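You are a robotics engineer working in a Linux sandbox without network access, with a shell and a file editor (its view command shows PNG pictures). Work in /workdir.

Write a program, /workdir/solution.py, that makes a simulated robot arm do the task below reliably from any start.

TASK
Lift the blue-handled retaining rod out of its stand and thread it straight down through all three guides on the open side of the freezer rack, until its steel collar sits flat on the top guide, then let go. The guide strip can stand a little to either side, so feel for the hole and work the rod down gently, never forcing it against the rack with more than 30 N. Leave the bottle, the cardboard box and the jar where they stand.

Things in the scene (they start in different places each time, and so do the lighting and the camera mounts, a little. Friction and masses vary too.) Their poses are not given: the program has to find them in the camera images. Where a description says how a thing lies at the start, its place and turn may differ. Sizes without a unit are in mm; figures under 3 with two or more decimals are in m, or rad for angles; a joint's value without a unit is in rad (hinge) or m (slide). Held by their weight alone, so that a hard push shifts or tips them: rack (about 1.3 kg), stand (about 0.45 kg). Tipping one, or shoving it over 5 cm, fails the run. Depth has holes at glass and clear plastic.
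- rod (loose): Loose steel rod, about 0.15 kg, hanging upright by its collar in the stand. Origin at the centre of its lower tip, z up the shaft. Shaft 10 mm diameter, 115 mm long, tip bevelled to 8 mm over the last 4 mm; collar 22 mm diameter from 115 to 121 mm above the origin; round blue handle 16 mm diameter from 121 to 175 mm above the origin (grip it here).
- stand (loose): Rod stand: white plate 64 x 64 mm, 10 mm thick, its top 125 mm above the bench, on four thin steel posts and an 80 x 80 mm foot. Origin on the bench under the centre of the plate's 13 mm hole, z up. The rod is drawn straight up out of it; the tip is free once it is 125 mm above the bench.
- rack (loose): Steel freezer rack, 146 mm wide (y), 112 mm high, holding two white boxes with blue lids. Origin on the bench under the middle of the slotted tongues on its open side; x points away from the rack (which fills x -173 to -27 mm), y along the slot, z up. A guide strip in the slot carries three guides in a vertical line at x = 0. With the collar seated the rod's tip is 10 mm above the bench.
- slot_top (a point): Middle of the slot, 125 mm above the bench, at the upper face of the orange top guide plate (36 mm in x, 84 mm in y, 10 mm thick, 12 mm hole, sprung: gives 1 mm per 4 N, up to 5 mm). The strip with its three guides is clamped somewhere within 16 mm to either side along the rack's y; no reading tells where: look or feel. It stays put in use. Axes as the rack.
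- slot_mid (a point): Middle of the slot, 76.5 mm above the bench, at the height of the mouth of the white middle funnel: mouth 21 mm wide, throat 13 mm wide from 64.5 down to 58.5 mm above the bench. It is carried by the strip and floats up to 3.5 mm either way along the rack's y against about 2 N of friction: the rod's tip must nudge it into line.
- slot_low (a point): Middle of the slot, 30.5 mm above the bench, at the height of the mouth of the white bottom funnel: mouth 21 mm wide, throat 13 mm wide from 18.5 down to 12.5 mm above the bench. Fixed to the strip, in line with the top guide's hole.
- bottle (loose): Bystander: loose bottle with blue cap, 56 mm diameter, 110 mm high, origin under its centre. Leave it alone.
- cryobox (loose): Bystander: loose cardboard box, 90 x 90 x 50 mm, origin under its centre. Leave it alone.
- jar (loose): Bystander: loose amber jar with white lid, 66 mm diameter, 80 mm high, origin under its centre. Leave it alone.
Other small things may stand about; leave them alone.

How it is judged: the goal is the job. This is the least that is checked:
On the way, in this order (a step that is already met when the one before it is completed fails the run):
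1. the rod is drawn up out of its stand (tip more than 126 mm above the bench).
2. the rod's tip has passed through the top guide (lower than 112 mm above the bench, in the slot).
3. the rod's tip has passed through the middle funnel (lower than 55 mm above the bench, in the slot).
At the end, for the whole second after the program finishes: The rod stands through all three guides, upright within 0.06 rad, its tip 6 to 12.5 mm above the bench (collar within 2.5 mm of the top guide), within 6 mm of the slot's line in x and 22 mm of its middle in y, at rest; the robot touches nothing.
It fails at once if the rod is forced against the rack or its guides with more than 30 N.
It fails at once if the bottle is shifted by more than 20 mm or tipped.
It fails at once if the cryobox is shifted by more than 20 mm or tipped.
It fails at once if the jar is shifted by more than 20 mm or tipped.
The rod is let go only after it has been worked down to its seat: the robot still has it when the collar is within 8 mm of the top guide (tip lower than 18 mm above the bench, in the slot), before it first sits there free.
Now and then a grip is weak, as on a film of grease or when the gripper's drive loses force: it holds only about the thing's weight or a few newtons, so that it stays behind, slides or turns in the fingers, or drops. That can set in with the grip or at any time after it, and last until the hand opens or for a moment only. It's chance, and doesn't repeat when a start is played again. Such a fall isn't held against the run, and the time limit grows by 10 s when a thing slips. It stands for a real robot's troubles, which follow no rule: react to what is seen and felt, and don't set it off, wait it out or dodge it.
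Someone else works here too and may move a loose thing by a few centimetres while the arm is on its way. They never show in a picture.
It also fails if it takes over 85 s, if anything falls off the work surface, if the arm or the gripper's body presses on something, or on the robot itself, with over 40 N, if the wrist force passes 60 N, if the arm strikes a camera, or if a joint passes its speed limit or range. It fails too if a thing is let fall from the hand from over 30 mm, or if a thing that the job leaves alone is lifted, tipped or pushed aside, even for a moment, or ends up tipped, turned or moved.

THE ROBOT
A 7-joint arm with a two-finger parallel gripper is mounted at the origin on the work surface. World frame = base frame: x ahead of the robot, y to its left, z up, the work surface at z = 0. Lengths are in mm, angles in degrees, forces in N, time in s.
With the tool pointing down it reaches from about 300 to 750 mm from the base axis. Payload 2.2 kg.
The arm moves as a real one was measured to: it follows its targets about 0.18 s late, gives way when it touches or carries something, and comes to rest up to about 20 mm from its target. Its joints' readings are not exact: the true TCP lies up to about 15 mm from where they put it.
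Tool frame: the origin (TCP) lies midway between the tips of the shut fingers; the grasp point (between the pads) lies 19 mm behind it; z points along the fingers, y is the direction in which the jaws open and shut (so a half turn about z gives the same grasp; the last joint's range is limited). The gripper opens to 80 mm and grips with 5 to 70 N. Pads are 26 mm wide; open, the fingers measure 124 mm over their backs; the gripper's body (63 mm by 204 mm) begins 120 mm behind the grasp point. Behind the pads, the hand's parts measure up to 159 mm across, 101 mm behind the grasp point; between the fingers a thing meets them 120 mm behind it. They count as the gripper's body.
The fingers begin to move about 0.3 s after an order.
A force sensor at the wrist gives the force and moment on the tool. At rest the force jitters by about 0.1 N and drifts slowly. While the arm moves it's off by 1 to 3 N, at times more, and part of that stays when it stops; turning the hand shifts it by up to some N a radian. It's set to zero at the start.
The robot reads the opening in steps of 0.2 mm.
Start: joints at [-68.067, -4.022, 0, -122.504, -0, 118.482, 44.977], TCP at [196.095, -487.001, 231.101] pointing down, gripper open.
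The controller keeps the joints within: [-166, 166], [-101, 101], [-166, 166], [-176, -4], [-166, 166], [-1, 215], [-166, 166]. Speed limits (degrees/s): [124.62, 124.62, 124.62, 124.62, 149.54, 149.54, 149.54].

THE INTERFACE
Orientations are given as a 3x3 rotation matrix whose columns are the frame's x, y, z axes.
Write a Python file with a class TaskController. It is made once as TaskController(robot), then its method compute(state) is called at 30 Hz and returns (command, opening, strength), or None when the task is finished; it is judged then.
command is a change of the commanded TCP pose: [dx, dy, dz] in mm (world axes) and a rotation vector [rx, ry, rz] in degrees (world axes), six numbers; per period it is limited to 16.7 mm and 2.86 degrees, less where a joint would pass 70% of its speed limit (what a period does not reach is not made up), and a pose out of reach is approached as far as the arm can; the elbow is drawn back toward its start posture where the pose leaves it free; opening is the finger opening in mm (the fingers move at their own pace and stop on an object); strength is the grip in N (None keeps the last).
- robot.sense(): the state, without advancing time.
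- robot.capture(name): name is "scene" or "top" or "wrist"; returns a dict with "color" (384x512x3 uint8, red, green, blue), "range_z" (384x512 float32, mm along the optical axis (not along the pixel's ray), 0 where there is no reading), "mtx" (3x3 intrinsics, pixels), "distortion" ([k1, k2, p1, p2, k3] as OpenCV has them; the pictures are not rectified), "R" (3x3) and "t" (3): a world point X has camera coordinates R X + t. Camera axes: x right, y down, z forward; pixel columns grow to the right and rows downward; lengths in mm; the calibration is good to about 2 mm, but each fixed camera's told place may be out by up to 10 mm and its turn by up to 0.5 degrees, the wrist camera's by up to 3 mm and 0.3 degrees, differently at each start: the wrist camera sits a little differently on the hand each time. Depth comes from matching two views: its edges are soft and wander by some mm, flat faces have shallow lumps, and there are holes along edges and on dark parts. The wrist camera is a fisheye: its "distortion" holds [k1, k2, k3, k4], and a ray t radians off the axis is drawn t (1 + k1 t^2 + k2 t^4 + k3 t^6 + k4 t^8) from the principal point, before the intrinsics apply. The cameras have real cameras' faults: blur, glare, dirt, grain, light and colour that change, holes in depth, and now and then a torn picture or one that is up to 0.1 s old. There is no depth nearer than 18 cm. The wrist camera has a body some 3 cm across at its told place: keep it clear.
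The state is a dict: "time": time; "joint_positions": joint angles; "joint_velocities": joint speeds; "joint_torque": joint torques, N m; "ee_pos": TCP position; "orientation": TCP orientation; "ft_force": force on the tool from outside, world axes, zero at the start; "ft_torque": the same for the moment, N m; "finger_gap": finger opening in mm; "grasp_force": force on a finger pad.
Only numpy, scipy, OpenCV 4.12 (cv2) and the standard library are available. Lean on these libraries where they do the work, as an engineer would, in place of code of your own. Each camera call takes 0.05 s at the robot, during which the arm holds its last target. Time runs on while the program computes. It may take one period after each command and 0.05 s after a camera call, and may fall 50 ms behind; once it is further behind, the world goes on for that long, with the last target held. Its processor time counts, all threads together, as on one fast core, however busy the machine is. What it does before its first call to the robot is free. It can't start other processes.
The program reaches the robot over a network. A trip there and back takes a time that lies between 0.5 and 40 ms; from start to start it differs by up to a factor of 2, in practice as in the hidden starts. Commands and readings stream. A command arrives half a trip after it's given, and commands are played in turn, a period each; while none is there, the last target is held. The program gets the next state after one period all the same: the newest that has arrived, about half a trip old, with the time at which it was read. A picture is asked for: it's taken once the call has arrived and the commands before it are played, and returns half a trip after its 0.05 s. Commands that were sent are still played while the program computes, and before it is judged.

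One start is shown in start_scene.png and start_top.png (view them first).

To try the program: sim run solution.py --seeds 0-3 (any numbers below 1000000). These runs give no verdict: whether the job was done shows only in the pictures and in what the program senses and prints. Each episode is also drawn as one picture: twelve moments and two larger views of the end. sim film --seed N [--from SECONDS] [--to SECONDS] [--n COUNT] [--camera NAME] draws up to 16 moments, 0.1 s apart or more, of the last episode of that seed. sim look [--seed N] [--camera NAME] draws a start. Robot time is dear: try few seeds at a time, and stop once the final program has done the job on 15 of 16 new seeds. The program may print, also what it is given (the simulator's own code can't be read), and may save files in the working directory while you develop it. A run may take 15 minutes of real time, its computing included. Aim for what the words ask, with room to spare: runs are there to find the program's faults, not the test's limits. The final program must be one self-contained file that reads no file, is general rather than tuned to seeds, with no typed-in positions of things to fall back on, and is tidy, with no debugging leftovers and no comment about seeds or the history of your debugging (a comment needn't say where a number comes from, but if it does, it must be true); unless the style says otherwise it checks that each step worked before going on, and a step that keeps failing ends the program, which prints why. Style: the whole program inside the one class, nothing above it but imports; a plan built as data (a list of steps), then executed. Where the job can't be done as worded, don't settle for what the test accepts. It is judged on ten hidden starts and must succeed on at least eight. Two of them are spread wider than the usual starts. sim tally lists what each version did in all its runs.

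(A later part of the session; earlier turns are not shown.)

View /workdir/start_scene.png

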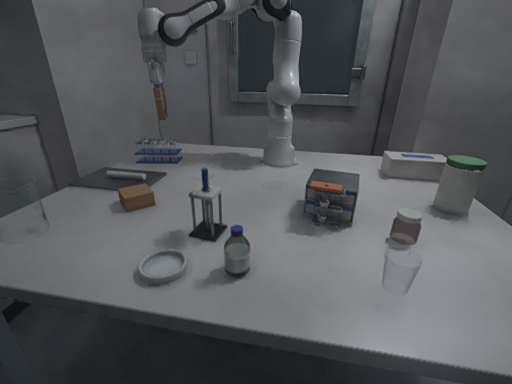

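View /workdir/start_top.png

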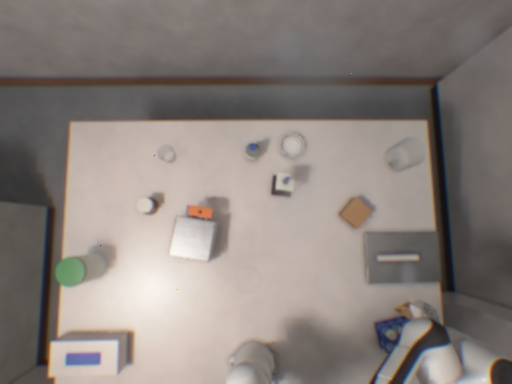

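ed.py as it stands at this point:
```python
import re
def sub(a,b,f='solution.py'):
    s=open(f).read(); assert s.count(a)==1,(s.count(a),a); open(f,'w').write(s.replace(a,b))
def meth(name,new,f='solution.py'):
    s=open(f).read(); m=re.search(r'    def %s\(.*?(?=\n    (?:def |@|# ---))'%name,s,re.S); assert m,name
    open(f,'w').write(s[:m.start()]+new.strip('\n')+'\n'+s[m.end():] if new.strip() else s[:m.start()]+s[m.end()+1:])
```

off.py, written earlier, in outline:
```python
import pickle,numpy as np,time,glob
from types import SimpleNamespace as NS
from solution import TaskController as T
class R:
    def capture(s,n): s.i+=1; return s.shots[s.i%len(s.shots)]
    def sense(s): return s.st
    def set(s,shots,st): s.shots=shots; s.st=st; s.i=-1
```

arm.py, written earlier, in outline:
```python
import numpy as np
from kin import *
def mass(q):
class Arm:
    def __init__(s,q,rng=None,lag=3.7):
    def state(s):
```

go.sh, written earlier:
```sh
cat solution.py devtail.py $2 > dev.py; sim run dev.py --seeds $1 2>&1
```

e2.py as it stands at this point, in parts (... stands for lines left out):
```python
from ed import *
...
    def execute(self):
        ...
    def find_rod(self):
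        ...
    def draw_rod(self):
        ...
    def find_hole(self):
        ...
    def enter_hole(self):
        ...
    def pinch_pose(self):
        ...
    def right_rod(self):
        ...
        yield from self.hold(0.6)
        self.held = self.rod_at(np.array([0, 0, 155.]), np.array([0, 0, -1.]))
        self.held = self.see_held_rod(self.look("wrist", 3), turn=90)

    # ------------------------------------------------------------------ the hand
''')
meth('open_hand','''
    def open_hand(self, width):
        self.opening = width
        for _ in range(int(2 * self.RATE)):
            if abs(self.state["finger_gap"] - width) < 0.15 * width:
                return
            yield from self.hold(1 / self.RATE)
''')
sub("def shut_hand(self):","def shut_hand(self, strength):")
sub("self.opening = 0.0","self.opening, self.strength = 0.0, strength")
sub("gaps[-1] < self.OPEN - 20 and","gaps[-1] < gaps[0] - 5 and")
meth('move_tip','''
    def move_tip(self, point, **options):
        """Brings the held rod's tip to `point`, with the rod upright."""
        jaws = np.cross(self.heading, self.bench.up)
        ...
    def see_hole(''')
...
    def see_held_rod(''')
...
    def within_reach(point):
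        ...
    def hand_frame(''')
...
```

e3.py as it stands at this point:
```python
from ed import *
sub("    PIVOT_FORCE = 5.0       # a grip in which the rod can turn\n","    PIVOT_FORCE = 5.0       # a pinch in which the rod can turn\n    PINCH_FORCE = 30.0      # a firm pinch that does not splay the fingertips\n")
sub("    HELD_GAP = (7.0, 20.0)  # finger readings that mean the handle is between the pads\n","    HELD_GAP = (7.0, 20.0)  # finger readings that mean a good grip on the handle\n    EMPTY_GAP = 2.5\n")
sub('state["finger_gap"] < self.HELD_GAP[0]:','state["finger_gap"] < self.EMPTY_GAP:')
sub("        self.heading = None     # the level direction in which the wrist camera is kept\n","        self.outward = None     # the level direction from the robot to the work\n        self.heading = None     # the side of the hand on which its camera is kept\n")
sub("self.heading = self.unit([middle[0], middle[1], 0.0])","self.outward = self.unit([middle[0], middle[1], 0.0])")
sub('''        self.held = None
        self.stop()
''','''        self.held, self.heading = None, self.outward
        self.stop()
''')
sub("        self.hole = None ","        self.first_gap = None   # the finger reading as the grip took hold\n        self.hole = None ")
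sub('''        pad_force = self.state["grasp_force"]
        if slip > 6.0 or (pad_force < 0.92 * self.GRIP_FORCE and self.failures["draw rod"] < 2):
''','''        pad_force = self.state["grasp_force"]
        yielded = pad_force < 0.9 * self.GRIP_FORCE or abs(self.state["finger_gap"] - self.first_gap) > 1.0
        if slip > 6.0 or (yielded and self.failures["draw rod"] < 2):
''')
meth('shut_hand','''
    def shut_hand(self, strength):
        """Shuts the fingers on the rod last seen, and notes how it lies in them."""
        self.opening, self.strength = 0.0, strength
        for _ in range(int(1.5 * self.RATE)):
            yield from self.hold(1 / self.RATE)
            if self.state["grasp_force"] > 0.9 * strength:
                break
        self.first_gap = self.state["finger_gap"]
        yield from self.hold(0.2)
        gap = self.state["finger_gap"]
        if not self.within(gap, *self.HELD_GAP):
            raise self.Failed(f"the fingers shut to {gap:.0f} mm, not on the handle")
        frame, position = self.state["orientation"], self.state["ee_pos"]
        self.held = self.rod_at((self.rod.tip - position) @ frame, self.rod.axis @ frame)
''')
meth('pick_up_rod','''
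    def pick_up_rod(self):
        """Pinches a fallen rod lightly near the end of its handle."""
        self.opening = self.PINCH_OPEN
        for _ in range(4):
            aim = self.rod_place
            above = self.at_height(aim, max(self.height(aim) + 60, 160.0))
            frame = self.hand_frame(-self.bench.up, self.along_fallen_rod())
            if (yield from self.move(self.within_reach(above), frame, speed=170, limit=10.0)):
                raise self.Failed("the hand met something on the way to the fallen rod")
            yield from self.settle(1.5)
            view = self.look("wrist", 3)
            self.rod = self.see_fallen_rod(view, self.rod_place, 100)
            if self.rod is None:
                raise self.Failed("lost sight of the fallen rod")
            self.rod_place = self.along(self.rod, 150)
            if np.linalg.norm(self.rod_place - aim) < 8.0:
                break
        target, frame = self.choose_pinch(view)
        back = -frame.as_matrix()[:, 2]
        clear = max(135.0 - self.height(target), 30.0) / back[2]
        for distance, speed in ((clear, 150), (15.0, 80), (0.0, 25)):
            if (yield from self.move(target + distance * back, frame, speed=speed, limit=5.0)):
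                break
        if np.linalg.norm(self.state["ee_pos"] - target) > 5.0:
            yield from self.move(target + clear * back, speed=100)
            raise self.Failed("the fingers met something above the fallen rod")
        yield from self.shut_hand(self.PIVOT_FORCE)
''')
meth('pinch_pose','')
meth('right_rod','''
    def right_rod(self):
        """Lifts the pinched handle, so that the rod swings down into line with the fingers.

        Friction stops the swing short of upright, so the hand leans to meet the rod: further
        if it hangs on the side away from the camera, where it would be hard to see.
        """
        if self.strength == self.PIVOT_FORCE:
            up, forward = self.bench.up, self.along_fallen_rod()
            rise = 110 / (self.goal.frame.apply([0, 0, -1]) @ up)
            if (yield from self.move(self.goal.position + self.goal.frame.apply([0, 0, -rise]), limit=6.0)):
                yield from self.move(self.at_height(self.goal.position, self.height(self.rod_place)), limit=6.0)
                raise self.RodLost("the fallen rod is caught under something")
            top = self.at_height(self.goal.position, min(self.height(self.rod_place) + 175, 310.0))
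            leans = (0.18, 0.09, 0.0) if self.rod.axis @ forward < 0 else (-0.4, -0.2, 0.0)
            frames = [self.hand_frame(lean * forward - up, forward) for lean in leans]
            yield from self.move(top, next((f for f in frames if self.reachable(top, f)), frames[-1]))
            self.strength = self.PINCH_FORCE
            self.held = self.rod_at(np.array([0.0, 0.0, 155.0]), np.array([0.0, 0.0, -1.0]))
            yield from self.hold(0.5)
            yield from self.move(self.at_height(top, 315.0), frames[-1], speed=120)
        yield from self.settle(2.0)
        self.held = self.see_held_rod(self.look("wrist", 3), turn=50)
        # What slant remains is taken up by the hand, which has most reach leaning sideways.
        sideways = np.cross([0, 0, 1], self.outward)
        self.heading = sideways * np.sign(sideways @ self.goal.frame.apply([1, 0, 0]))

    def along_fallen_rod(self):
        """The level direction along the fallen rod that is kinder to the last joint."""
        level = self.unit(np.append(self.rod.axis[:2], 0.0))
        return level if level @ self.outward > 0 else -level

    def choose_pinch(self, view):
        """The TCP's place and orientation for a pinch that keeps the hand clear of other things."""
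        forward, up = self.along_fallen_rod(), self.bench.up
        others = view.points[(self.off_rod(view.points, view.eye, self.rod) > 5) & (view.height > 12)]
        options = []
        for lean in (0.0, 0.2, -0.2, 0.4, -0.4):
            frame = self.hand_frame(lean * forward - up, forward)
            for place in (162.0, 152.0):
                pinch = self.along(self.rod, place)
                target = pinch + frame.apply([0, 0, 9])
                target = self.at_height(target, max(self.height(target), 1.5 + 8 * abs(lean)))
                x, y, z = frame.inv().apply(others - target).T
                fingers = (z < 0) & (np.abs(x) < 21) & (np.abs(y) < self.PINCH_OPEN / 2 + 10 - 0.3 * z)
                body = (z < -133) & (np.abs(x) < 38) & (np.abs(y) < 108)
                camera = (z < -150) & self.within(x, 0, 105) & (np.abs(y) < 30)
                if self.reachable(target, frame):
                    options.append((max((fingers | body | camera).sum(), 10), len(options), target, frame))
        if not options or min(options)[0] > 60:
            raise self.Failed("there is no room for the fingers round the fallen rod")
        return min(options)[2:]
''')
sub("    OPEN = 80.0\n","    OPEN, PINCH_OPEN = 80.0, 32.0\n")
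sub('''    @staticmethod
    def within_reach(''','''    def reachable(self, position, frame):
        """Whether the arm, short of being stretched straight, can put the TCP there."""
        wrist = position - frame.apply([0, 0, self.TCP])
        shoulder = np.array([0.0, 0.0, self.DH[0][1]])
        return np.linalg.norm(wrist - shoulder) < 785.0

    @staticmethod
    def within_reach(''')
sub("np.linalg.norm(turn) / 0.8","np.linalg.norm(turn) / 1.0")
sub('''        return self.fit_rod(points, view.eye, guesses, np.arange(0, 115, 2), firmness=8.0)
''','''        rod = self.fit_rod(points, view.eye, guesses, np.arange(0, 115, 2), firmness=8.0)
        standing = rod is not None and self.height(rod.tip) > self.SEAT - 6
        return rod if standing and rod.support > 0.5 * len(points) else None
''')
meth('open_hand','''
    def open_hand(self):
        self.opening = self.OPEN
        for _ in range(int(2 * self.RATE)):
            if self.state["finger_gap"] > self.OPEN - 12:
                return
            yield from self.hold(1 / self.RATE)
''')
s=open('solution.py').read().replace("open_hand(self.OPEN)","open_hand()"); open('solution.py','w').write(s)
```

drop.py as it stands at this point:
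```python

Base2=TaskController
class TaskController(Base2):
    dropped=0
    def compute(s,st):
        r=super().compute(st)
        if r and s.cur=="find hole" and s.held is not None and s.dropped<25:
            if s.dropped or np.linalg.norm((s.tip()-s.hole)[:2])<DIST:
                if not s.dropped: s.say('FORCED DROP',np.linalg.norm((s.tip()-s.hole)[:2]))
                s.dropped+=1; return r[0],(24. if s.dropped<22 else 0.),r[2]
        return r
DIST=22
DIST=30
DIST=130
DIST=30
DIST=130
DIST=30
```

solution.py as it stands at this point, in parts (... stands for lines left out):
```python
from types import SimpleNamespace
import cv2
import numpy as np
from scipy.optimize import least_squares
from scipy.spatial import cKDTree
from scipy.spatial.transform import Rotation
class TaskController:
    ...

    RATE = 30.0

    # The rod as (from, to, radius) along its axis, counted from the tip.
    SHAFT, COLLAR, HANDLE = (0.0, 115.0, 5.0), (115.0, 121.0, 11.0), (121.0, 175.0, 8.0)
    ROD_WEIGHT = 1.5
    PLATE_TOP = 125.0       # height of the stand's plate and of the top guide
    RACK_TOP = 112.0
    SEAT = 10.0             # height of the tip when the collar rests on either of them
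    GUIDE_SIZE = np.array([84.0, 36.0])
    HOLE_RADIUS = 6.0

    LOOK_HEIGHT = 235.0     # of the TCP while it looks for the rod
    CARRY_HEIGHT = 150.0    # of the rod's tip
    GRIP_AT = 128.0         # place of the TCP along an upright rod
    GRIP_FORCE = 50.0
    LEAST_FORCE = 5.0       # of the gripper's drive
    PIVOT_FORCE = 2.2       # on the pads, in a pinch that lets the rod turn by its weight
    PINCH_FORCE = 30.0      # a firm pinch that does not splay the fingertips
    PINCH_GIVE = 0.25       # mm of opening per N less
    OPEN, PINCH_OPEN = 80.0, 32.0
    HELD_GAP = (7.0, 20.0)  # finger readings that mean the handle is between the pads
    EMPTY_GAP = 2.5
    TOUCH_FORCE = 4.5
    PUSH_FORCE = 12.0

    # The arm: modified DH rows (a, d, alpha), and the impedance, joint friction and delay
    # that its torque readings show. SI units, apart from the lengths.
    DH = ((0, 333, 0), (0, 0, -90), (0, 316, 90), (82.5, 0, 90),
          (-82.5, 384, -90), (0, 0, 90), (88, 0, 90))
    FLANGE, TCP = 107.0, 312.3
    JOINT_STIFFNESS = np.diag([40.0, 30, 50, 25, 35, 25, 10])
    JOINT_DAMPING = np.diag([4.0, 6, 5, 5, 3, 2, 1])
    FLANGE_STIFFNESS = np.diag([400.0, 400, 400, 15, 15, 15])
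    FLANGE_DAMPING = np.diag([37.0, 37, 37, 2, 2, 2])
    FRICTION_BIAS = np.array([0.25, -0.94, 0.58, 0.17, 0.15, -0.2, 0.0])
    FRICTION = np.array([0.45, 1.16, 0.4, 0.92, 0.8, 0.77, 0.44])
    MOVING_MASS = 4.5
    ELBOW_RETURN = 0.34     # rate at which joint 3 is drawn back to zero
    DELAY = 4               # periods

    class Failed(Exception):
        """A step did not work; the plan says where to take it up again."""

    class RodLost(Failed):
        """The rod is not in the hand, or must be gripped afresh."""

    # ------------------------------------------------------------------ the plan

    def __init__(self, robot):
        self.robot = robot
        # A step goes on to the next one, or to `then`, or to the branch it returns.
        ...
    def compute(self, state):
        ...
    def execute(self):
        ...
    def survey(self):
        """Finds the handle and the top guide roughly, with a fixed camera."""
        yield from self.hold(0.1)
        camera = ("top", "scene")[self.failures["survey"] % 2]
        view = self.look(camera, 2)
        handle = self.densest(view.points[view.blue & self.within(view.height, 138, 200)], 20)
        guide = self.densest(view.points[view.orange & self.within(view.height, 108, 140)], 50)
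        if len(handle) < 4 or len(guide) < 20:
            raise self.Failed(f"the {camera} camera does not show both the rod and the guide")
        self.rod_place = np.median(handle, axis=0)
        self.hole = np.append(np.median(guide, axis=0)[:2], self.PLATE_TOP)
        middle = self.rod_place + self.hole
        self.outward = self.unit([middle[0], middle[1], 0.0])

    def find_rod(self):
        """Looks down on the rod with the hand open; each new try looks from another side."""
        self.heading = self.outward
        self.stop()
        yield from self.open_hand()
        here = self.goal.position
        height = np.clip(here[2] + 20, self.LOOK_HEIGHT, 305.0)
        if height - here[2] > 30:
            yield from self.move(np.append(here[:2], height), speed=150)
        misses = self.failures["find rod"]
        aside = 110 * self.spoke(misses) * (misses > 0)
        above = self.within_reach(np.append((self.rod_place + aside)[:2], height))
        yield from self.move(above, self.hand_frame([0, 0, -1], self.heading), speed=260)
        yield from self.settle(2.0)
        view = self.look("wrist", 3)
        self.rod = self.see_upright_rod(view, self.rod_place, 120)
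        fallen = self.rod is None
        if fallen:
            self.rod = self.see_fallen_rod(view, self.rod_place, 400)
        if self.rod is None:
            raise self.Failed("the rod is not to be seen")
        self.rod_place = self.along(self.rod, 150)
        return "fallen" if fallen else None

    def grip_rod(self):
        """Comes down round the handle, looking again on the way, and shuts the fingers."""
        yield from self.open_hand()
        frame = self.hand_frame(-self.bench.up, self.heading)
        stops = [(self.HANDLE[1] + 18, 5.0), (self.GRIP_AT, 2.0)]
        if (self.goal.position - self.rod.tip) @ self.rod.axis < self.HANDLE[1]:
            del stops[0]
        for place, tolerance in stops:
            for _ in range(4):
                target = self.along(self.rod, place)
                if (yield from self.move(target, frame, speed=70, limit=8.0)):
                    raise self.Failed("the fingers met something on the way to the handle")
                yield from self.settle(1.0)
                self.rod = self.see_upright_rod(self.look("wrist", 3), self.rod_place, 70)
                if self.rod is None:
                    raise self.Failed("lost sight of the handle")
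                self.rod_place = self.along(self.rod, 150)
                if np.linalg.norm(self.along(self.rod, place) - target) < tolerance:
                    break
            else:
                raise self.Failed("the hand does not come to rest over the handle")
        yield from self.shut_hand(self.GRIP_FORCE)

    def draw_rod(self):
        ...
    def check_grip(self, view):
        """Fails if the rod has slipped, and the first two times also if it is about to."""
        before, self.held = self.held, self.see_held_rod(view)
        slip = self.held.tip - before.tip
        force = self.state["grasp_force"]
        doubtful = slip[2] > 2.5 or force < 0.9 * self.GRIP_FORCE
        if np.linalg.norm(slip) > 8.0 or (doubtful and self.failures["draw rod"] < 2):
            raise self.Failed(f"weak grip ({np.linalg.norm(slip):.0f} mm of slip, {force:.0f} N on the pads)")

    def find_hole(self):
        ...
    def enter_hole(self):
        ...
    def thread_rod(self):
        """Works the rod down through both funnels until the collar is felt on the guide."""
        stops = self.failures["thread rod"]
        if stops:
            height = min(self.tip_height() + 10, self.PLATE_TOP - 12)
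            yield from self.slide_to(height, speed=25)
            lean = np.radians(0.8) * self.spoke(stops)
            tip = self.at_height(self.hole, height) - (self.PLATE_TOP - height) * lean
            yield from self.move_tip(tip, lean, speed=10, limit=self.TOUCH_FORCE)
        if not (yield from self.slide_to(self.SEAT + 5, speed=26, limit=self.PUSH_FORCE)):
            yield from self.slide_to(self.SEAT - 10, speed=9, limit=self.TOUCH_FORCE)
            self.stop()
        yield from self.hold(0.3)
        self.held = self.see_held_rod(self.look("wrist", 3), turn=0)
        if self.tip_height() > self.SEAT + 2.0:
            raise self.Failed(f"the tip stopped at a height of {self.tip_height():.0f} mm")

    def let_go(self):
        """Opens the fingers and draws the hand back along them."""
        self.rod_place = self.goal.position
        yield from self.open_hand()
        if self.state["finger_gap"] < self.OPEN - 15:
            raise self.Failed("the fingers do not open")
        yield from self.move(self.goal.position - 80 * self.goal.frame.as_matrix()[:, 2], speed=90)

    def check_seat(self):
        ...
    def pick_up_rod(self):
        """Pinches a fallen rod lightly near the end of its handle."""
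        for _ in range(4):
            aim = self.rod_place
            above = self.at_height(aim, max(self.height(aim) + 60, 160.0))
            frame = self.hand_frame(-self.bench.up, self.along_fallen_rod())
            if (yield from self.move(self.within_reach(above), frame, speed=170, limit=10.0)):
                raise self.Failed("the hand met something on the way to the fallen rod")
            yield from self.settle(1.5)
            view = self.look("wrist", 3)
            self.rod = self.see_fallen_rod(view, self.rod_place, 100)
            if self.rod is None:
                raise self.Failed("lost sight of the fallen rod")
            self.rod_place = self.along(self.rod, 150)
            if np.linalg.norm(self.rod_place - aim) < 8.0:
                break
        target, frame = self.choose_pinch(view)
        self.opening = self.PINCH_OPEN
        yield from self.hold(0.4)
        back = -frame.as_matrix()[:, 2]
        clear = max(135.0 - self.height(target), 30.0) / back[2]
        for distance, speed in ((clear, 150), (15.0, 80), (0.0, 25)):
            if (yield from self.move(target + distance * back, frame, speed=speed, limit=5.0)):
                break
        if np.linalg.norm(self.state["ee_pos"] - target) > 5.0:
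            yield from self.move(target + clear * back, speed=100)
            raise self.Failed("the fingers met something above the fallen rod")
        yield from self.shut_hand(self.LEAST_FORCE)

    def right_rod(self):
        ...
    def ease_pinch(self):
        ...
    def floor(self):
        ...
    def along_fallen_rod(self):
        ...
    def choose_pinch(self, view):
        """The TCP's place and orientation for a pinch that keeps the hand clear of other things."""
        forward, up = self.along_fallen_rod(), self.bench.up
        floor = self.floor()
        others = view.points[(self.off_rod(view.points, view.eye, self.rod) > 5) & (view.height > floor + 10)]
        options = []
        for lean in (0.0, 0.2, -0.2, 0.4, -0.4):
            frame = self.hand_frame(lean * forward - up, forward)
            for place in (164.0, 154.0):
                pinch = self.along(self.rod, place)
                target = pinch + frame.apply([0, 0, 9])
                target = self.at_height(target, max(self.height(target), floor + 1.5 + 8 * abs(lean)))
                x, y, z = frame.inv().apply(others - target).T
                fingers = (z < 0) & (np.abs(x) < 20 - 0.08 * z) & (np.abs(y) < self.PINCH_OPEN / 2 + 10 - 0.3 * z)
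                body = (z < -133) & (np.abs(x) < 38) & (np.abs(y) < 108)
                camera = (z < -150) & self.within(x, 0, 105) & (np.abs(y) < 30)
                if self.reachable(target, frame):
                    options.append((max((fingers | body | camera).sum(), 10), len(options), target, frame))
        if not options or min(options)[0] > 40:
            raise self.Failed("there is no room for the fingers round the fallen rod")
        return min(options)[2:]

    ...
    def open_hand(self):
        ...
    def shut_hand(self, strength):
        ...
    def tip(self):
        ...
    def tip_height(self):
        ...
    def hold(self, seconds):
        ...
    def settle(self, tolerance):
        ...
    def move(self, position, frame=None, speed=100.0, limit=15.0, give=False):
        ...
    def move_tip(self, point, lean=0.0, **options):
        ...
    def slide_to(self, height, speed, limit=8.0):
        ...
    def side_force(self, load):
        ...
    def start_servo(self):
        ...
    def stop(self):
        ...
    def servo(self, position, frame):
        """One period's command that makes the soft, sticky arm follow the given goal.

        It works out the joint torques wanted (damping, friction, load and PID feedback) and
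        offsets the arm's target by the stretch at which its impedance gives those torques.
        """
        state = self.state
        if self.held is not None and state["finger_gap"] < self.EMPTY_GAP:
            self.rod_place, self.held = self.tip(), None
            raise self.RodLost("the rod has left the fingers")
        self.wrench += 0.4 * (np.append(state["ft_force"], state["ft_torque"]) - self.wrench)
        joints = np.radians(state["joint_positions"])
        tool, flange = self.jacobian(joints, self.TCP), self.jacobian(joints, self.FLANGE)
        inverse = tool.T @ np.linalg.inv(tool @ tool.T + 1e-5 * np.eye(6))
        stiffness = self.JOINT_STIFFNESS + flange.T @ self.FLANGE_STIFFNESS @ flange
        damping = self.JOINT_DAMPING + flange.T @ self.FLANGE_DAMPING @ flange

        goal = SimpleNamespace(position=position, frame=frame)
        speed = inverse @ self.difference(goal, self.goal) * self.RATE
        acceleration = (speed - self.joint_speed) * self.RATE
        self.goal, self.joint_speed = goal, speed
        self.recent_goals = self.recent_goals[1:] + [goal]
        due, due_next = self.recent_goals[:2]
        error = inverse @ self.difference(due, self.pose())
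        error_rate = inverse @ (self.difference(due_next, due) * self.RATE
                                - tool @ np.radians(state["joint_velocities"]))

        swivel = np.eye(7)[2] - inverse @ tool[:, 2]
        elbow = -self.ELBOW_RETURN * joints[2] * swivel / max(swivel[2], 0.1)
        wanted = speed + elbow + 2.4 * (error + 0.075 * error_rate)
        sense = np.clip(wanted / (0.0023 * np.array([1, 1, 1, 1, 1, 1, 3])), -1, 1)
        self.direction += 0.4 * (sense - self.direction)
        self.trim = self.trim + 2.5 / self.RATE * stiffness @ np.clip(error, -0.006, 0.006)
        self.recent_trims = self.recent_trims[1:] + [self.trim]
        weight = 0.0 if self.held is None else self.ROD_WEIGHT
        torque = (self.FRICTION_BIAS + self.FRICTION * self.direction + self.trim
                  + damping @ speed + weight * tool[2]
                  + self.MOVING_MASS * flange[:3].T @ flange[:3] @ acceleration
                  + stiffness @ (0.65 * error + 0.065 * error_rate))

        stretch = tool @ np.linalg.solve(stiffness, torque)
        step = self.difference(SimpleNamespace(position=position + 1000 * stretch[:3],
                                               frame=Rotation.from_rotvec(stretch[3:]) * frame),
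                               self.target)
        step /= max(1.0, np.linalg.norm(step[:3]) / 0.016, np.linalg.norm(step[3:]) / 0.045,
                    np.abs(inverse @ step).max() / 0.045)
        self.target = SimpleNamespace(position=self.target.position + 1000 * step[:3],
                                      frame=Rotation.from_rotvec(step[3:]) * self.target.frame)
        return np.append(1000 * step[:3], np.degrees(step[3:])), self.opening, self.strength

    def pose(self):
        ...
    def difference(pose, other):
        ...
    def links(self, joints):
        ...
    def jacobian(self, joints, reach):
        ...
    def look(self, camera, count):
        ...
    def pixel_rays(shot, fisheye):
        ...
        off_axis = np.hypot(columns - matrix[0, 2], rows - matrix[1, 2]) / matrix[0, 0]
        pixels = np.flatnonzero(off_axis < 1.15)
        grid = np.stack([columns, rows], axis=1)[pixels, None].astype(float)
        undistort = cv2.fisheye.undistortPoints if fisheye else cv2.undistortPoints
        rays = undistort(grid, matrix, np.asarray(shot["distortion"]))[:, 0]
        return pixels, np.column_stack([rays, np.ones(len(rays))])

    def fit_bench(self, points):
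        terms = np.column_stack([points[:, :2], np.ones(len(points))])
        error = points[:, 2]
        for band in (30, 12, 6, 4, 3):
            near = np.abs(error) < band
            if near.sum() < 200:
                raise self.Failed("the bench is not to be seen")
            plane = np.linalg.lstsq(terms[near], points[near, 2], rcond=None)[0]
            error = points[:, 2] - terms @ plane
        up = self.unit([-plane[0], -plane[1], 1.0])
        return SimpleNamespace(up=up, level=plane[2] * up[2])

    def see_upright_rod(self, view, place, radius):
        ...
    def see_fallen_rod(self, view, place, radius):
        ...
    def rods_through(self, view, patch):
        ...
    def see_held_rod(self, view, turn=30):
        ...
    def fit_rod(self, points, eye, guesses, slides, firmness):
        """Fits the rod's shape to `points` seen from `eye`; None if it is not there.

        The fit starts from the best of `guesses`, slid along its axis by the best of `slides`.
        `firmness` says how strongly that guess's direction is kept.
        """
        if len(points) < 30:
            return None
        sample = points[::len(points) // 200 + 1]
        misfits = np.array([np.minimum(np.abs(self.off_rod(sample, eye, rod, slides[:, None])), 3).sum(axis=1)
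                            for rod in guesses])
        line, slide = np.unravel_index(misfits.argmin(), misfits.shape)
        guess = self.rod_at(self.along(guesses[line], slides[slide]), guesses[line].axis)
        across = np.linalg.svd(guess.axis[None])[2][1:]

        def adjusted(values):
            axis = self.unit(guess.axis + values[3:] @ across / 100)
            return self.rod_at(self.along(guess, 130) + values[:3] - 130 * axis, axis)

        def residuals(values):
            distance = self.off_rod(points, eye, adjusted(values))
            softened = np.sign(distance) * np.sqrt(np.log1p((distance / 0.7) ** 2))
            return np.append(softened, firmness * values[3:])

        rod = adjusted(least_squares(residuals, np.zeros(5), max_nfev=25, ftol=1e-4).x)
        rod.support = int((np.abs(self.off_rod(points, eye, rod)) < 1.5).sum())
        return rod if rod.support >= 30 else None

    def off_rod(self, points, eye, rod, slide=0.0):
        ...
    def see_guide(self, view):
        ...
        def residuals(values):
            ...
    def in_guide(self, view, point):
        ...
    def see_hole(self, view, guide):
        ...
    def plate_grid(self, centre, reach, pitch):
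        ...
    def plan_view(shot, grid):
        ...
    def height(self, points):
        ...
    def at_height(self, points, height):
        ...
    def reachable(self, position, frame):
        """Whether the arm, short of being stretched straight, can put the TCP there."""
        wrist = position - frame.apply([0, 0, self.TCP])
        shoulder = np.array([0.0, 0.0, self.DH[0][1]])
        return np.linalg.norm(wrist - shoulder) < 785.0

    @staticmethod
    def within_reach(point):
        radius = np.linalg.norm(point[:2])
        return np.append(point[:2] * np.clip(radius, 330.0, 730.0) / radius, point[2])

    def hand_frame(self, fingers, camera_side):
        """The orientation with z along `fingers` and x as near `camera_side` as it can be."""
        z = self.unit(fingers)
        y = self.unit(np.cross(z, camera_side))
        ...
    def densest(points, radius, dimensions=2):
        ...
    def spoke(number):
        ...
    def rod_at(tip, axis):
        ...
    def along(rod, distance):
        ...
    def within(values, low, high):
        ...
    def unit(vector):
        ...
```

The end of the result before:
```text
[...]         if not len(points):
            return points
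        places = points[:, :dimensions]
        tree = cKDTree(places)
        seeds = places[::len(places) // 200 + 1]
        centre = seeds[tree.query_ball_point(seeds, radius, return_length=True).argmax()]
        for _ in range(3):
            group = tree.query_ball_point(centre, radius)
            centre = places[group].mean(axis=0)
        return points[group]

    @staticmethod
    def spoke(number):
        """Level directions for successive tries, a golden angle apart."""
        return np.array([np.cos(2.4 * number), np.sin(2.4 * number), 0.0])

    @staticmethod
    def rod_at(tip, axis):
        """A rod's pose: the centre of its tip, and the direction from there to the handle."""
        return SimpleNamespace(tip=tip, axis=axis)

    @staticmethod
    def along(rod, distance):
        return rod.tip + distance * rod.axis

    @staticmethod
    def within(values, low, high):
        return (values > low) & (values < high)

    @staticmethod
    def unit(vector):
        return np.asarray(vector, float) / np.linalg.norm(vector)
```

```bash
cd /workdir; cat > e10.py <<'E'
from ed import *
sub('''    RACK_TOP = 112.0
    SEAT = 10.0             # height of the tip when the collar rests on either of them
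''','''    SEAT = 10.0             # height of the tip when the collar rests on either of them
    RACK_TOP = 112.0
''')
sub("    EMPTY_GAP = 2.5\n    TOUCH_FORCE = 4.5\n    PUSH_FORCE = 12.0\n","    EMPTY_GAP = 2.5\n    TOUCH_FORCE = 4.5       # ends a move that feels for the guide\n    PUSH_FORCE = 12.0       # ends the way down through the funnels\n")
sub("    DELAY = 4               # periods\n","    DELAY = 4               # periods\n    GAIN_P, GAIN_I, GAIN_D = 0.65, 2.5, 0.065   # feedback, as multiples of the arm's stiffness\n")
sub("self.trim + 2.5 / self.RATE","self.trim + self.GAIN_I / self.RATE")
sub("(0.65 * error + 0.065 * error_rate)","(self.GAIN_P * error + self.GAIN_D * error_rate)")
sub("        swivel = np.eye","        # Friction is offset in the direction in which each joint ought to be moving.\n        swivel = np.eye")
sub("The rod is not in the hand, or must be gripped afresh.","The rod has left the fingers; the plan goes back to finding it.")
sub('''        self.stop()
        yield from self.open_hand()
        here = self.goal.position
        height = np.clip(here[2] + 20, self.LOOK_HEIGHT, 305.0)
        if height - here[2] > 30:
            yield from self.move(np.append(here[:2], height), speed=150)
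''','''        self.stop()
        yield from self.open_hand(max(self.state["finger_gap"], self.PINCH_OPEN))
        here, back = self.goal.position, self.goal.frame.apply([0, 0, -1])
        height = np.clip(here[2] + 20, self.LOOK_HEIGHT, 305.0)
        if height - here[2] > 30:
            yield from self.move(here + back * (height - here[2]) / back[2], speed=150)
        self.opening = self.OPEN
''')
meth('open_hand','''
    def open_hand(self, width):
        self.held, self.opening = None, min(width, self.OPEN)
        for _ in range(int(2 * self.RATE)):
            if self.state["finger_gap"] > 0.85 * width:
                return
            yield from self.hold(1 / self.RATE)
        raise self.Failed("the fingers do not open")
''')
sub('''        if self.state["finger_gap"] < self.OPEN - 15:
            raise self.Failed("the fingers do not open")
        yield from self.move(self.goal.position - 80 * self.goal.frame.as_matrix()[:, 2], speed=90)''','''        yield from self.move(self.goal.position + self.goal.frame.apply([0, 0, -80]), speed=90)''')
sub("back = -frame.as_matrix()[:, 2]","back = frame.apply([0, 0, -1])")
s=open('solution.py').read().replace("open_hand()","open_hand(self.OPEN)"); open('solution.py','w').write(s)
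sub('''        handle = self.densest(view.points[view.blue & self.within(view.height, 138, 200)], 20)
''','''        blue = view.points[view.blue & self.within(view.height, 138, 200)]
        plates = cKDTree(view.points[self.within(view.height, 116, 134), :2])
        handle = self.densest(blue[plates.query_ball_point(blue[:, :2], 45, return_length=True) > 60], 20)
''')
sub("len(handle) < 4 or","len(handle) < 10 or")
sub('''"""Fails if the rod has slipped, and the first two times also if it is about to."""''','''"""Fails if the rod has slipped far; the first two times, on any sign of a weak grip."""''')
sub('''            raise self.Failed(f"weak grip ({np.linalg.norm(slip):.0f} mm of slip, {force:.0f} N on the pads)")''','''            raise self.Failed(f"weak grip: slid {slip[2]:.0f} mm, {force:.0f} N on the pads")''')
sub('''        others = view.points[(self.off_rod(view.points, view.eye, self.rod) > 5) & (view.height > floor + 10)]
''','''        others = view.points[view.height > floor + 10]
        others = others[self.off_rod(others, view.eye, self.rod) > 5]
''')
sub('''                fingers = (z < 0) & (np.abs(x) < 20 - 0.08 * z) & (np.abs(y) < self.PINCH_OPEN / 2 + 10 - 0.3 * z)
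''','''                fingers = ((z < 0) & (np.abs(x) < 20 - 0.08 * z)
                           & (np.abs(y) < self.PINCH_OPEN / 2 + 10 - 0.3 * z))
''')
sub('''                    options.append((max((fingers | body | camera).sum(), 10), len(options), target, frame))
''','''                    in_the_way = max((fingers | body | camera).sum(), 10)   # a few are noise
                    options.append((in_the_way, len(options), target, frame))
''')
sub('''        misfits = np.array([np.minimum(np.abs(self.off_rod(sample, eye, rod, slides[:, None])), 3).sum(axis=1)
                            for rod in guesses])
''','''        distances = np.abs([self.off_rod(sample, eye, rod, slides[:, None]) for rod in guesses])
        misfits = np.minimum(distances, 3.0).sum(axis=2)
''')
sub('''    def fit_bench(self, points):
''','''    def fit_bench(self, points):
        """The bench's plane, as its normal `up` and its `level` along that."""
''')
sub('''    def within_reach(point):
''','''    def within_reach(point):
        """`point`, drawn into the ring that the hand reaches pointing down."""
''')
E
python3 e10.py; awk 'length>108' solution.py
cat > off6.py <<'E'
from off import *
from scipy.spatial import cKDTree
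sets=[]
for f in glob.glob('data/p0*'):
    d=pickle.load(open(f,'rb')); sets+=[(cam,d[cam],d['state']) for cam in('top','scene')]
for f in glob.glob('data/v_*_0.pkl'):
    v=pickle.load(open(f,'rb')); sets.append((v[1],v[2],v[3]))
for cam,sh,st in sets:
    r=R(); c=T(r); r.set(sh,st); view=c.look(cam,2); blue=view.points[view.blue & c.within(view.height,138,200)]
    n=cKDTree(view.points[c.within(view.height,116,134),:2]).query_ball_point(blue[:,:2],45,return_length=True); h=c.densest(blue[n>60],20)
    o=view.points[view.orange & c.within(view.height,108,140)]
    print(cam,len(blue),(n>60).sum(),len(h),np.median(n),'orange',len(o),len(c.densest(o,50)))
print(cKDTree(np.zeros((0,2))).query_ball_point(np.zeros((0,2)),45,return_length=True), cKDTree(np.zeros((0,2))).query_ball_point(np.zeros((3,2)),45,return_length=True))
from arm import *
for x,y in((600,0),(740,0),(752,0),(310,0),(350,350)):
    a=Arm(np.radians([-68.067,-4.022,0,-122.504,0,118.482,44.977])); c=T(None); c.state=a.state(); c.start_servo(); F=c.hand_frame([0,0,-1],[1,0,0]); E=[]
    def prog():
        for z,sp in((247,260),(138,70),(283,70),(138,26)):
            yield from c.move(np.array([x,y,z*1.]),F,speed=sp); yield from c.settle(1); print('  ',x,y,z,'max lateral %.1f'%max(E),'end %.1f'%E[-1]); E.clear()
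    for cmd,_,_ in prog():
        a.step(cmd); c.state=a.state(); E.append(np.linalg.norm((c.recent_goals[0].position-c.state['ee_pos'])[:2]))
E
OMP_NUM_THREADS=1 python3 off6.py
cat > drop.py <<'E'

Base2=TaskController
class TaskController(Base2):
    dropped=0
    def compute(s,st):
        r=super().compute(st)
        if r and s.cur=='find hole' and s.held is not None and s.dropped<40:
            if s.dropped or np.linalg.norm((s.tip()-s.hole)[:2])<190:
                if not s.dropped: s.say('FORCED DROP')
                s.dropped+=1; return r[0],(30. if s.dropped<16 else 0.),r[2]
        elif s.dropped: s.dropped=99
        return r
E
sh go.sh 11-13 drop.py >o2.txt;  grep -vE "guide \[|rod \(arr|printed| > |hole \[" o2.txt| cut -c1-150
```

```text
top 11 7 7 395.0 orange 306 303
scene 98 98 96 332.0 orange 316 310
top 52 51 51 372.0 orange 282 280
scene 191 184 183 541.0 orange 534 523
top 41 40 40 351.0 orange 287 286
scene 137 135 131 488.0 orange 449 443
top 39 37 37 374.0 orange 333 332
scene 152 152 143 503.0 orange 520 511
top 46 46 46 383.0 orange 315 314
scene 124 105 101 358.0 orange 299 271
top 53 50 50 359.0 orange 353 351
scene 199 199 195 653.0 orange 549 533
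top 42 39 39 388.0 orange 338 338
top 26 25 25 353.0 orange 335 329
top 26 26 26 352.0 orange 299 298
top 61 59 59 364.0 orange 339 333
top 64 64 64 372.0 orange 347 341
top 55 52 52 372.0 orange 324 313
top 29 27 27 358.0 orange 333 329
top 24 23 23 364.0 orange 305 304
top 30 27 27 359.0 orange 331 324
top 47 47 47 408.0 orange 286 284
[] [0 0 0]
   600 0 247 max lateral 11.9 end 0.4
   600 0 138 max lateral 1.4 end 0.4
   600 0 283 max lateral 0.9 end 0.5
   600 0 138 max lateral 0.8 end 0.3
   740 0 247 max lateral 11.7 end 0.2
   740 0 138 max lateral 1.3 end 0.4
   740 0 283 max lateral 0.8 end 0.3
   740 0 138 max lateral 0.7 end 0.3
   752 0 247 max lateral 11.7 end 0.1
   752 0 138 max lateral 1.8 end 0.3
   752 0 283 max lateral 1.0 end 0.4
   752 0 138 max lateral 1.5 end 0.3
   310 0 247 max lateral 11.8 end 0.3
   310 0 138 max lateral 0.6 end 0.1
   310 0 283 max lateral 1.1 end 0.5
   310 0 138 max lateral 0.5 end 0.2
   350 350 247 max lateral 11.7 end 0.3
   350 350 138 max lateral 1.5 end 0.5
   350 350 283 max lateral 1.1 end 0.6
   350 350 138 max lateral 0.8 end 0.1
seed 11: ran (38.78 s, 0.72 s of it while the program computed)
  peaks (forces smoothed over 0.04 s; joint_speed as a share of its limit): {'wrist_N': 2.37, 'joint_speed': 0.41}
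      12.8   held [  0.26   1.24 127.62] [0.04 0.28] 298 gap 13.0 tip [ 502.79 -204.43  105.95] h 102.2
      14.3   held [ -0.61   1.29 127.67] [0.25 0.23] 204 gap 13.0 tip [ 501.21 -203.57  152.76] h 149.0
      15.1 FORCED DROP
    16.2 s, find hole: the rod has left the fingers
      19.3   rod None
      19.3   fallen (array([ 569.89, -166.83,   10.75]), array([-0.31,  0.95,  0.04]), 'h 3.7 13.9', 339)
      22.0   fallen (array([ 568.73, -157.53,   10.14]), array([-0.3 ,  0.95,  0.04]), 'h 4.7 14.0', 626)
      24.0   fallen (array([ 570.11, -159.03,   10.35]), array([-0.31,  0.95,  0.04]), 'h 4.8 13.6', 806)
    24.0 s, pick up rod: there is no room for the fingers round the fallen rod
      28.2   rod None
      28.2   fallen (array([ 569.4 , -165.17,   10.77]), array([-0.31,  0.95,  0.03]), 'h 4.4 13.6', 522)
      30.6   fallen (array([ 570.21, -157.99,   10.19]), array([-0.31,  0.95,  0.04]), 'h 4.7 13.8', 707)
    30.6 s, pick up rod: there is no room for the fingers round the fallen rod
      34.8   rod None
      34.8   fallen (array([ 569.42, -166.17,   10.74]), array([-0.31,  0.95,  0.03]), 'h 4.4 13.2', 519)
      37.2   fallen (array([ 570.37, -158.93,    9.96]), array([-0.31,  0.95,  0.04]), 'h 4.4 13.9', 741)
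    37.2 s, pick up rod: there is no room for the fingers round the fallen rod
    Giving up: 'pick up rod' keeps failing (there is no room for the fingers round the fallen rod).
    saved 76830
seed 12: ran (54.91 s, 1.0 s of it while the program computed)
  peaks (forces smoothed over 0.04 s; joint_speed as a share of its limit): {'wrist_N': 4.02, 'joint_speed': 0.35}
      12.4   held [ -0.48  -1.74 127.82] [-0.29  0.73] 306 gap 13.0 tip [612.05 231.39 109.77] h 102.5
      13.9   held [ -0.53  -0.44 127.84] [-0.22  0.05] 214 gap 13.0 tip [611.22 230.52 157.12] h 149.9
      15.2 FORCED DROP
    16.3 s, find hole: the rod has left the fingers
      19.3   rod None
      19.3   fallen (array([584.48, 139.01,   8.9 ]), array([-0.24, -0.97,  0.07]), 'h 3.7 14.0', 383)
      22.3   fallen (array([582.95, 143.83,   9.98]), array([-0.23, -0.97,  0.06]), 'h 4.6 13.7', 814)
      36.0   held [ 34.51  -0.07 154.98] [-11.     0.04] 726 gap 12.4 tip [563.31  69.97 166.07] h 159.7
      36.4   held [ 34.52  -0.16 154.72] [-10.97  -0.03] 459 gap 12.4 tip [563.18  70.05 166.32] h 159.9
      38.9   held [ 36.33  -0.26 154.39] [-11.54   0.08] 981 gap 12.4 tip [498.66 -85.63 155.11] h 148.2
      41.1   held [ 35.6   -0.7  154.67] [-11.62   0.03] 969 gap 12.4 tip [499.25 -97.18 155.04] h 148.0
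      44.5   held [ 36.44  -0.16 154.55] [-11.62  -0.08] 482 gap 12.4 tip [498.48 -83.52 113.6 ] h 106.6
      50.5   held [ 36.67  -0.31 154.17] [-11.68  -0.08] 596 gap 12.4 tip [499.33 -83.71  16.47] h 9.8
    53.5 s: the rod is seated.
    saved 40522
seed 13: ran (55.27 s, 0.73 s of it while the program computed)
  peaks (forces smoothed over 0.04 s; joint_speed as a share of its limit): {'wrist_N': 4.89, 'joint_speed': 0.4}; upsets: ['rack was moved 32 mm at 2
      12.6   held [  0.11   2.77 127.79] [-0.52 -0.44] 298 gap 13.0 tip [648.51 202.48 112.05] h 102.4
      14.1   held [ -1.28   1.77 127.94] [-0.07  0.22] 216 gap 13.0 tip [646.22 204.45 159.41] h 149.6
      15.7 FORCED DROP
    16.9 s, find hole: the rod has left the fingers
      19.9   rod None
      19.9   fallen (array([599.99,  21.68,  10.14]), array([-0.22, -0.97,  0.07]), 'h 4.4 13.3', 347)
      22.6   fallen (array([600.81,  29.52,  11.51]), array([-0.21, -0.98,  0.06]), 'h 4.4 13.5', 798)
      36.4   held [ 32.71   2.63 156.18] [-10.09  -0.23] 730 gap 12.4 tip [584.98 -46.1  166.49] h 157.3
      36.6   held [ 32.67   2.86 156.23] [-10.12  -0.38] 482 gap 12.4 tip [585.2  -46.18 166.46] h 157.3
      38.9   held [ 34.66   2.98 155.85] [-10.71  -0.37] 959 gap 12.4 tip [ 568.28 -197.97  158.82] h 148.6
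      41.1   held [ 34.7    2.78 155.86] [-10.72  -0.29] 965 gap 12.4 tip [ 553.42 -234.92  158.52] h 148.3
      44.4   held [ 34.2    2.73 156.05] [-10.6   -0.24] 489 gap 12.4 tip [ 553.14 -222.79  116.57] h 106.6
      50.8   held [ 34.01   2.63 155.62] [-10.63  -0.27] 564 gap 12.4 tip [ 554.2  -222.85   17.88] h 8.8
    53.8 s: the rod is seated.
    saved 19082
seed 11 drawn, picture: /workdir/pics/film_45_11.png
seed 12 drawn, picture: /workdir/pics/film_45_12.png
seed 13 drawn, picture: /workdir/pics/film_45_13.png
3 run
```

```bash
cd /workdir; sim run solution.py --seeds 100-107 2>&1 | tee fin1.txt
```

```text
seed 100: ran (30.55 s, 0.38 s of it while the program computed)
  peaks (forces smoothed over 0.04 s; joint_speed as a share of its limit): {'wrist_N': 4.72, 'joint_speed': 0.16}
  printed:
    29.2 s: the rod is seated.
seed 101: ran (31.06 s, 0.47 s of it while the program computed)
  peaks (forces smoothed over 0.04 s; joint_speed as a share of its limit): {'wrist_N': 4.89, 'joint_speed': 0.4}
  printed:
    29.7 s: the rod is seated.
seed 102: ran (31.99 s, 0.71 s of it while the program computed)
  peaks (forces smoothed over 0.04 s; joint_speed as a share of its limit): {'wrist_N': 4.77, 'joint_speed': 0.31}; upsets: ['rack was moved 26 mm at 5.1 s']
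  printed:
    30.6 s: the rod is seated.
seed 103: ran (39.43 s, 0.67 s of it while the program computed)
  peaks (forces smoothed over 0.04 s; joint_speed as a share of its limit): {'wrist_N': 5.89, 'joint_speed': 0.27}; upsets: ['rack was moved 18 mm at 19.2 s']
  printed:
    19.7 s, enter hole: the tip stopped at a height of 122 mm
    38.1 s: the rod is seated.
seed 104: ran (29.42 s, 0.43 s of it while the program computed)
  peaks (forces smoothed over 0.04 s; joint_speed as a share of its limit): {'wrist_N': 4.51, 'joint_speed': 0.28}
  printed:
    28.1 s: the rod is seated.
seed 105: ran (29.58 s, 0.34 s of it while the program computed)
  peaks (forces smoothed over 0.04 s; joint_speed as a share of its limit): {'wrist_N': 5.19, 'joint_speed': 0.28}
  printed:
    28.3 s: the rod is seated.
seed 106: ran (30.63 s, 0.23 s of it while the program computed)
  peaks (forces smoothed over 0.04 s; joint_speed as a share of its limit): {'wrist_N': 4.58, 'joint_speed': 0.29}
  printed:
    29.3 s: the rod is seated.
seed 107: ran (29.56 s, 0.44 s of it while the program computed)
  peaks (forces smoothed over 0.04 s; joint_speed as a share of its limit): {'wrist_N': 4.87, 'joint_speed': 0.16}
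  printed:
    28.2 s: the rod is seated.
seed 100 drawn, picture: /workdir/pics/film_53_100.png
seed 101 drawn, picture: /workdir/pics/film_53_101.png
seed 102 drawn, picture: /workdir/pics/film_53_102.png
seed 103 drawn, picture: /workdir/pics/film_53_103.png
seed 104 drawn, picture: /workdir/pics/film_53_104.png
seed 105 drawn, picture: /workdir/pics/film_53_105.png
seed 106 drawn, picture: /workdir/pics/film_53_106.png
seed 107 drawn, picture: /workdir/pics/film_53_107.png
8 run
```

```bash
cd /workdir; sim run solution.py --seeds 108-115 2>&1 | tee fin2.txt | grep -v drawn; sim tally; python3 - <<'E'
import cv2,glob,numpy as np
ims=[]
for s in range(100,116):
    im=cv2.imread(glob.glob('pics/film_*_%d.png'%s)[0])
    a=cv2.resize(im[450+40:450+170,900+70:900+240],(255,195),interpolation=cv2.INTER_CUBIC); b=cv2.resize(im[860:960,250:350],(195,195),interpolation=cv2.INTER_CUBIC)
    x=np.hstack([cv2.convertScaleAbs(a,alpha=1.5),b]); cv2.putText(x,str(s),(3,15),0,.5,(0,255,255)); ims.append(x)
cv2.imwrite('m.png',np.vstack([np.hstack(ims[i:i+4]) for i in range(0,16,4)]))
E
```

View /workdir/m.png

```text
seed 108: ran (41.08 s, 0.79 s of it while the program computed)
  peaks (forces smoothed over 0.04 s; joint_speed as a share of its limit): {'wrist_N': 4.88, 'joint_speed': 0.18}; upsets: ['rack was moved 27 mm at 21.3 s']
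  printed:
    21.7 s, enter hole: the tip stopped at a height of 123 mm
    39.8 s: the rod is seated.
seed 109: ran (33.41 s, 0.37 s of it while the program computed)
  peaks (forces smoothed over 0.04 s; joint_speed as a share of its limit): {'wrist_N': 4.03, 'joint_speed': 0.23}
  printed:
    32.1 s: the rod is seated.
seed 110: ran (29.97 s, 0.37 s of it while the program computed)
  peaks (forces smoothed over 0.04 s; joint_speed as a share of its limit): {'wrist_N': 4.49, 'joint_speed': 0.2}
  printed:
    28.7 s: the rod is seated.
seed 111: ran (29.38 s, 0.52 s of it while the program computed)
  peaks (forces smoothed over 0.04 s; joint_speed as a share of its limit): {'wrist_N': 4.94, 'joint_speed': 0.21}
  printed:
    28.1 s: the rod is seated.
seed 112: ran (29.5 s, 0.23 s of it while the program computed)
  peaks (forces smoothed over 0.04 s; joint_speed as a share of its limit): {'wrist_N': 5.01, 'joint_speed': 0.19}
  printed:
    28.2 s: the rod is seated.
seed 113: ran (30.0 s, 0.23 s of it while the program computed)
  peaks (forces smoothed over 0.04 s; joint_speed as a share of its limit): {'wrist_N': 4.55, 'joint_speed': 0.19}
  printed:
    28.7 s: the rod is seated.
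seed 114: ran (30.41 s, 0.56 s of it while the program computed)
  peaks (forces smoothed over 0.04 s; joint_speed as a share of its limit): {'wrist_N': 5.4, 'joint_speed': 0.32}
  printed:
    29.1 s: the rod is seated.
seed 115: ran (31.11 s, 0.35 s of it while the program computed)
  peaks (forces smoothed over 0.04 s; joint_speed as a share of its limit): {'wrist_N': 5.87, 'joint_speed': 0.28}
  printed:
    29.7 s: the rod is seated.
8 run
versions 1-6: 26 runs
version 7, dev.py: 3 runs, on seeds 6-8; peak wrist force 17 N, highest fall 17 mm, largest shift of a thing to be left alone 0 mm
version 8, dev.py: 1 runs, on seeds 7; peak wrist force 5 N, highest fall 17 mm, largest shift of a thing to be left alone 0 mm
version 9, dev.py: 3 runs, on seeds 8-10; peak wrist force 5 N, highest fall 14 mm, largest shift of a thing to be left alone 0 mm
version 10, dev.py: 1 runs, on seeds 9; peak wrist force 0 N, highest fall 0 mm, largest shift of a thing to be left alone 0 mm
version 11, dev.py: 2 runs, on seeds 11-12; peak wrist force 0 N, highest fall 0 mm, largest shift of a thing to be left alone 0 mm
version 12, dev.py: 1 runs, on seeds 9; peak wrist force 2 N, highest fall 16 mm, largest shift of a thing to be left alone 0 mm
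version 13, dev.py: 2 runs, on seeds 11-12; peak wrist force 4 N, highest fall 77 mm, largest shift of a thing to be left alone 0 mm
version 14, dev.py: 1 runs, on seeds 11; peak wrist force 7 N, highest fall 45 mm, largest shift of a thing to be left alone 0 mm
version 15, dev.py: 1 runs, on seeds 11; peak wrist force 7 N, highest fall 9 mm, largest shift of a thing to be left alone 0 mm
version 16, dev.py: 1 runs, on seeds 9; peak wrist force 5 N, highest fall 17 mm, largest shift of a thing to be left alone 0 mm
version 17, dev.py: 3 runs, on seeds 11-13; peak wrist force 5 N, highest fall 121 mm, largest shift of a thing to be left alone 0 mm
version 18, solution.py as it stands: 16 runs, on seeds 100-115; peak wrist force 6 N, highest fall 0 mm, largest shift of a thing to be left alone 0 mm
```

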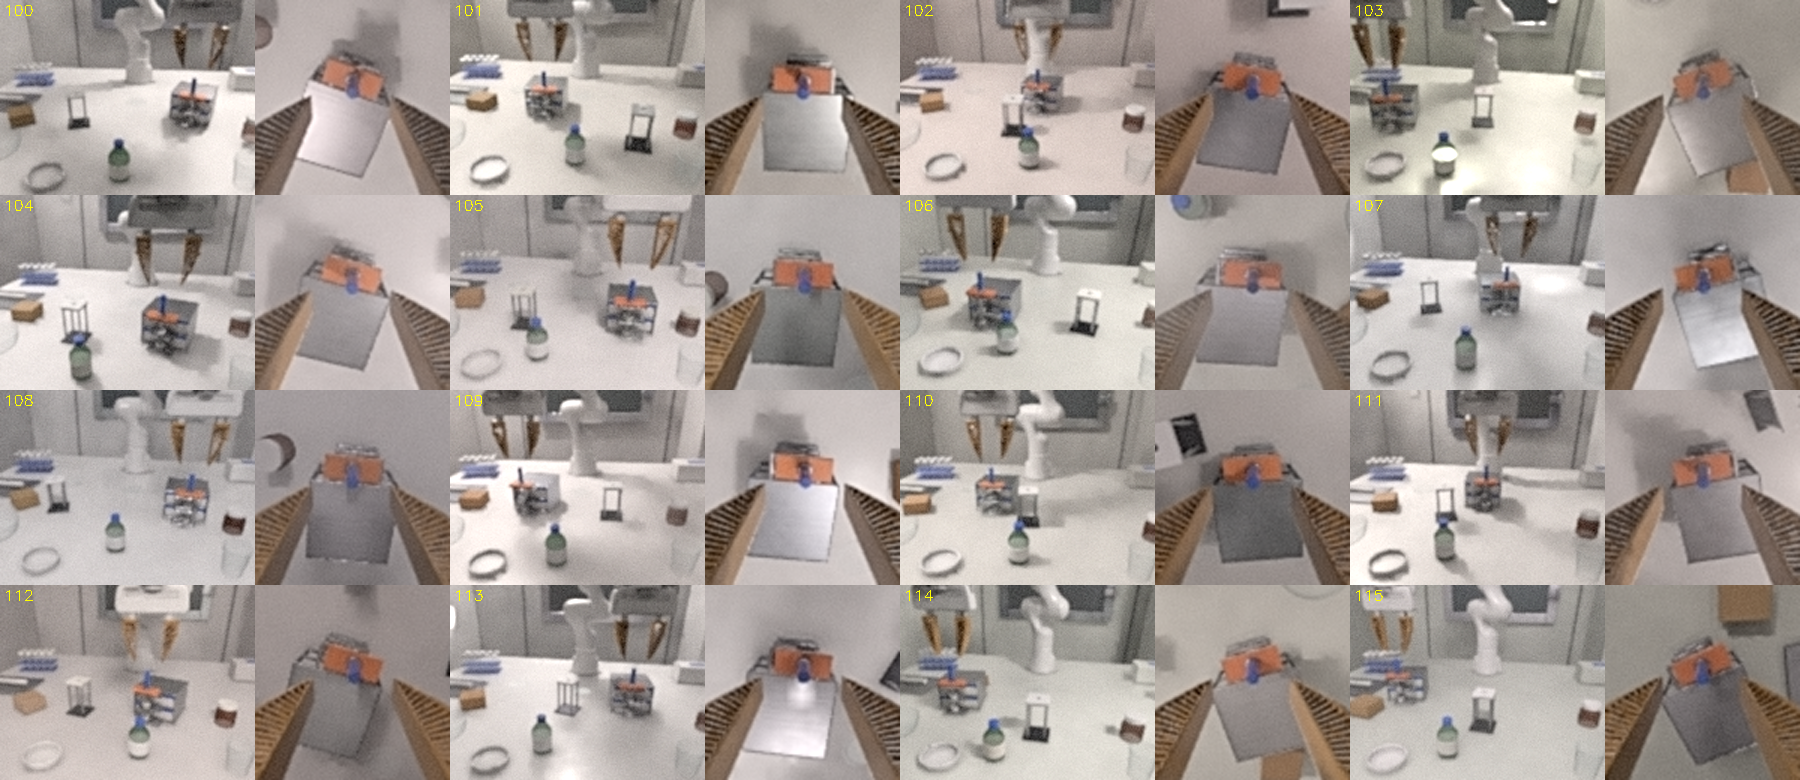

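```bash
cd /workdir; grep -n "print(\|open(\|seed\|pickle" solution.py; grep -nE "^[a-zA-Z]" solution.py; mkdir -p dev; for f in *.py *.txt *.sh m.png m2.png *.npy; do [ $f = solution.py ] || mv $f dev/; done; rm -rf data __pycache__; ls; sim tally | tail -1
```

```text
117:                print(f"{self.state['time']:.1f} s, {name}: {failure}")
119:                    print(f"Giving up: '{name}' keeps failing ({failure}).")
122:        print(f"{self.state['time']:.1f} s: the rod is seated.")
861:        seeds = places[::len(places) // 200 + 1]
862:        centre = seeds[tree.query_ball_point(seeds, radius, return_length=True).argmax()]
1:from types import SimpleNamespace
3:import cv2
4:import numpy as np
5:from scipy.optimize import least_squares
6:from scipy.spatial import cKDTree
7:from scipy.spatial.transform import Rotation
10:class TaskController:
dev
pics
solution.py
start_scene.png
start_top.png
version 18, solution.py as it stands: 16 runs, on seeds 100-115; peak wrist force 6 N, highest fall 0 mm, largest shift of a thing to be left alone 0 mm
```

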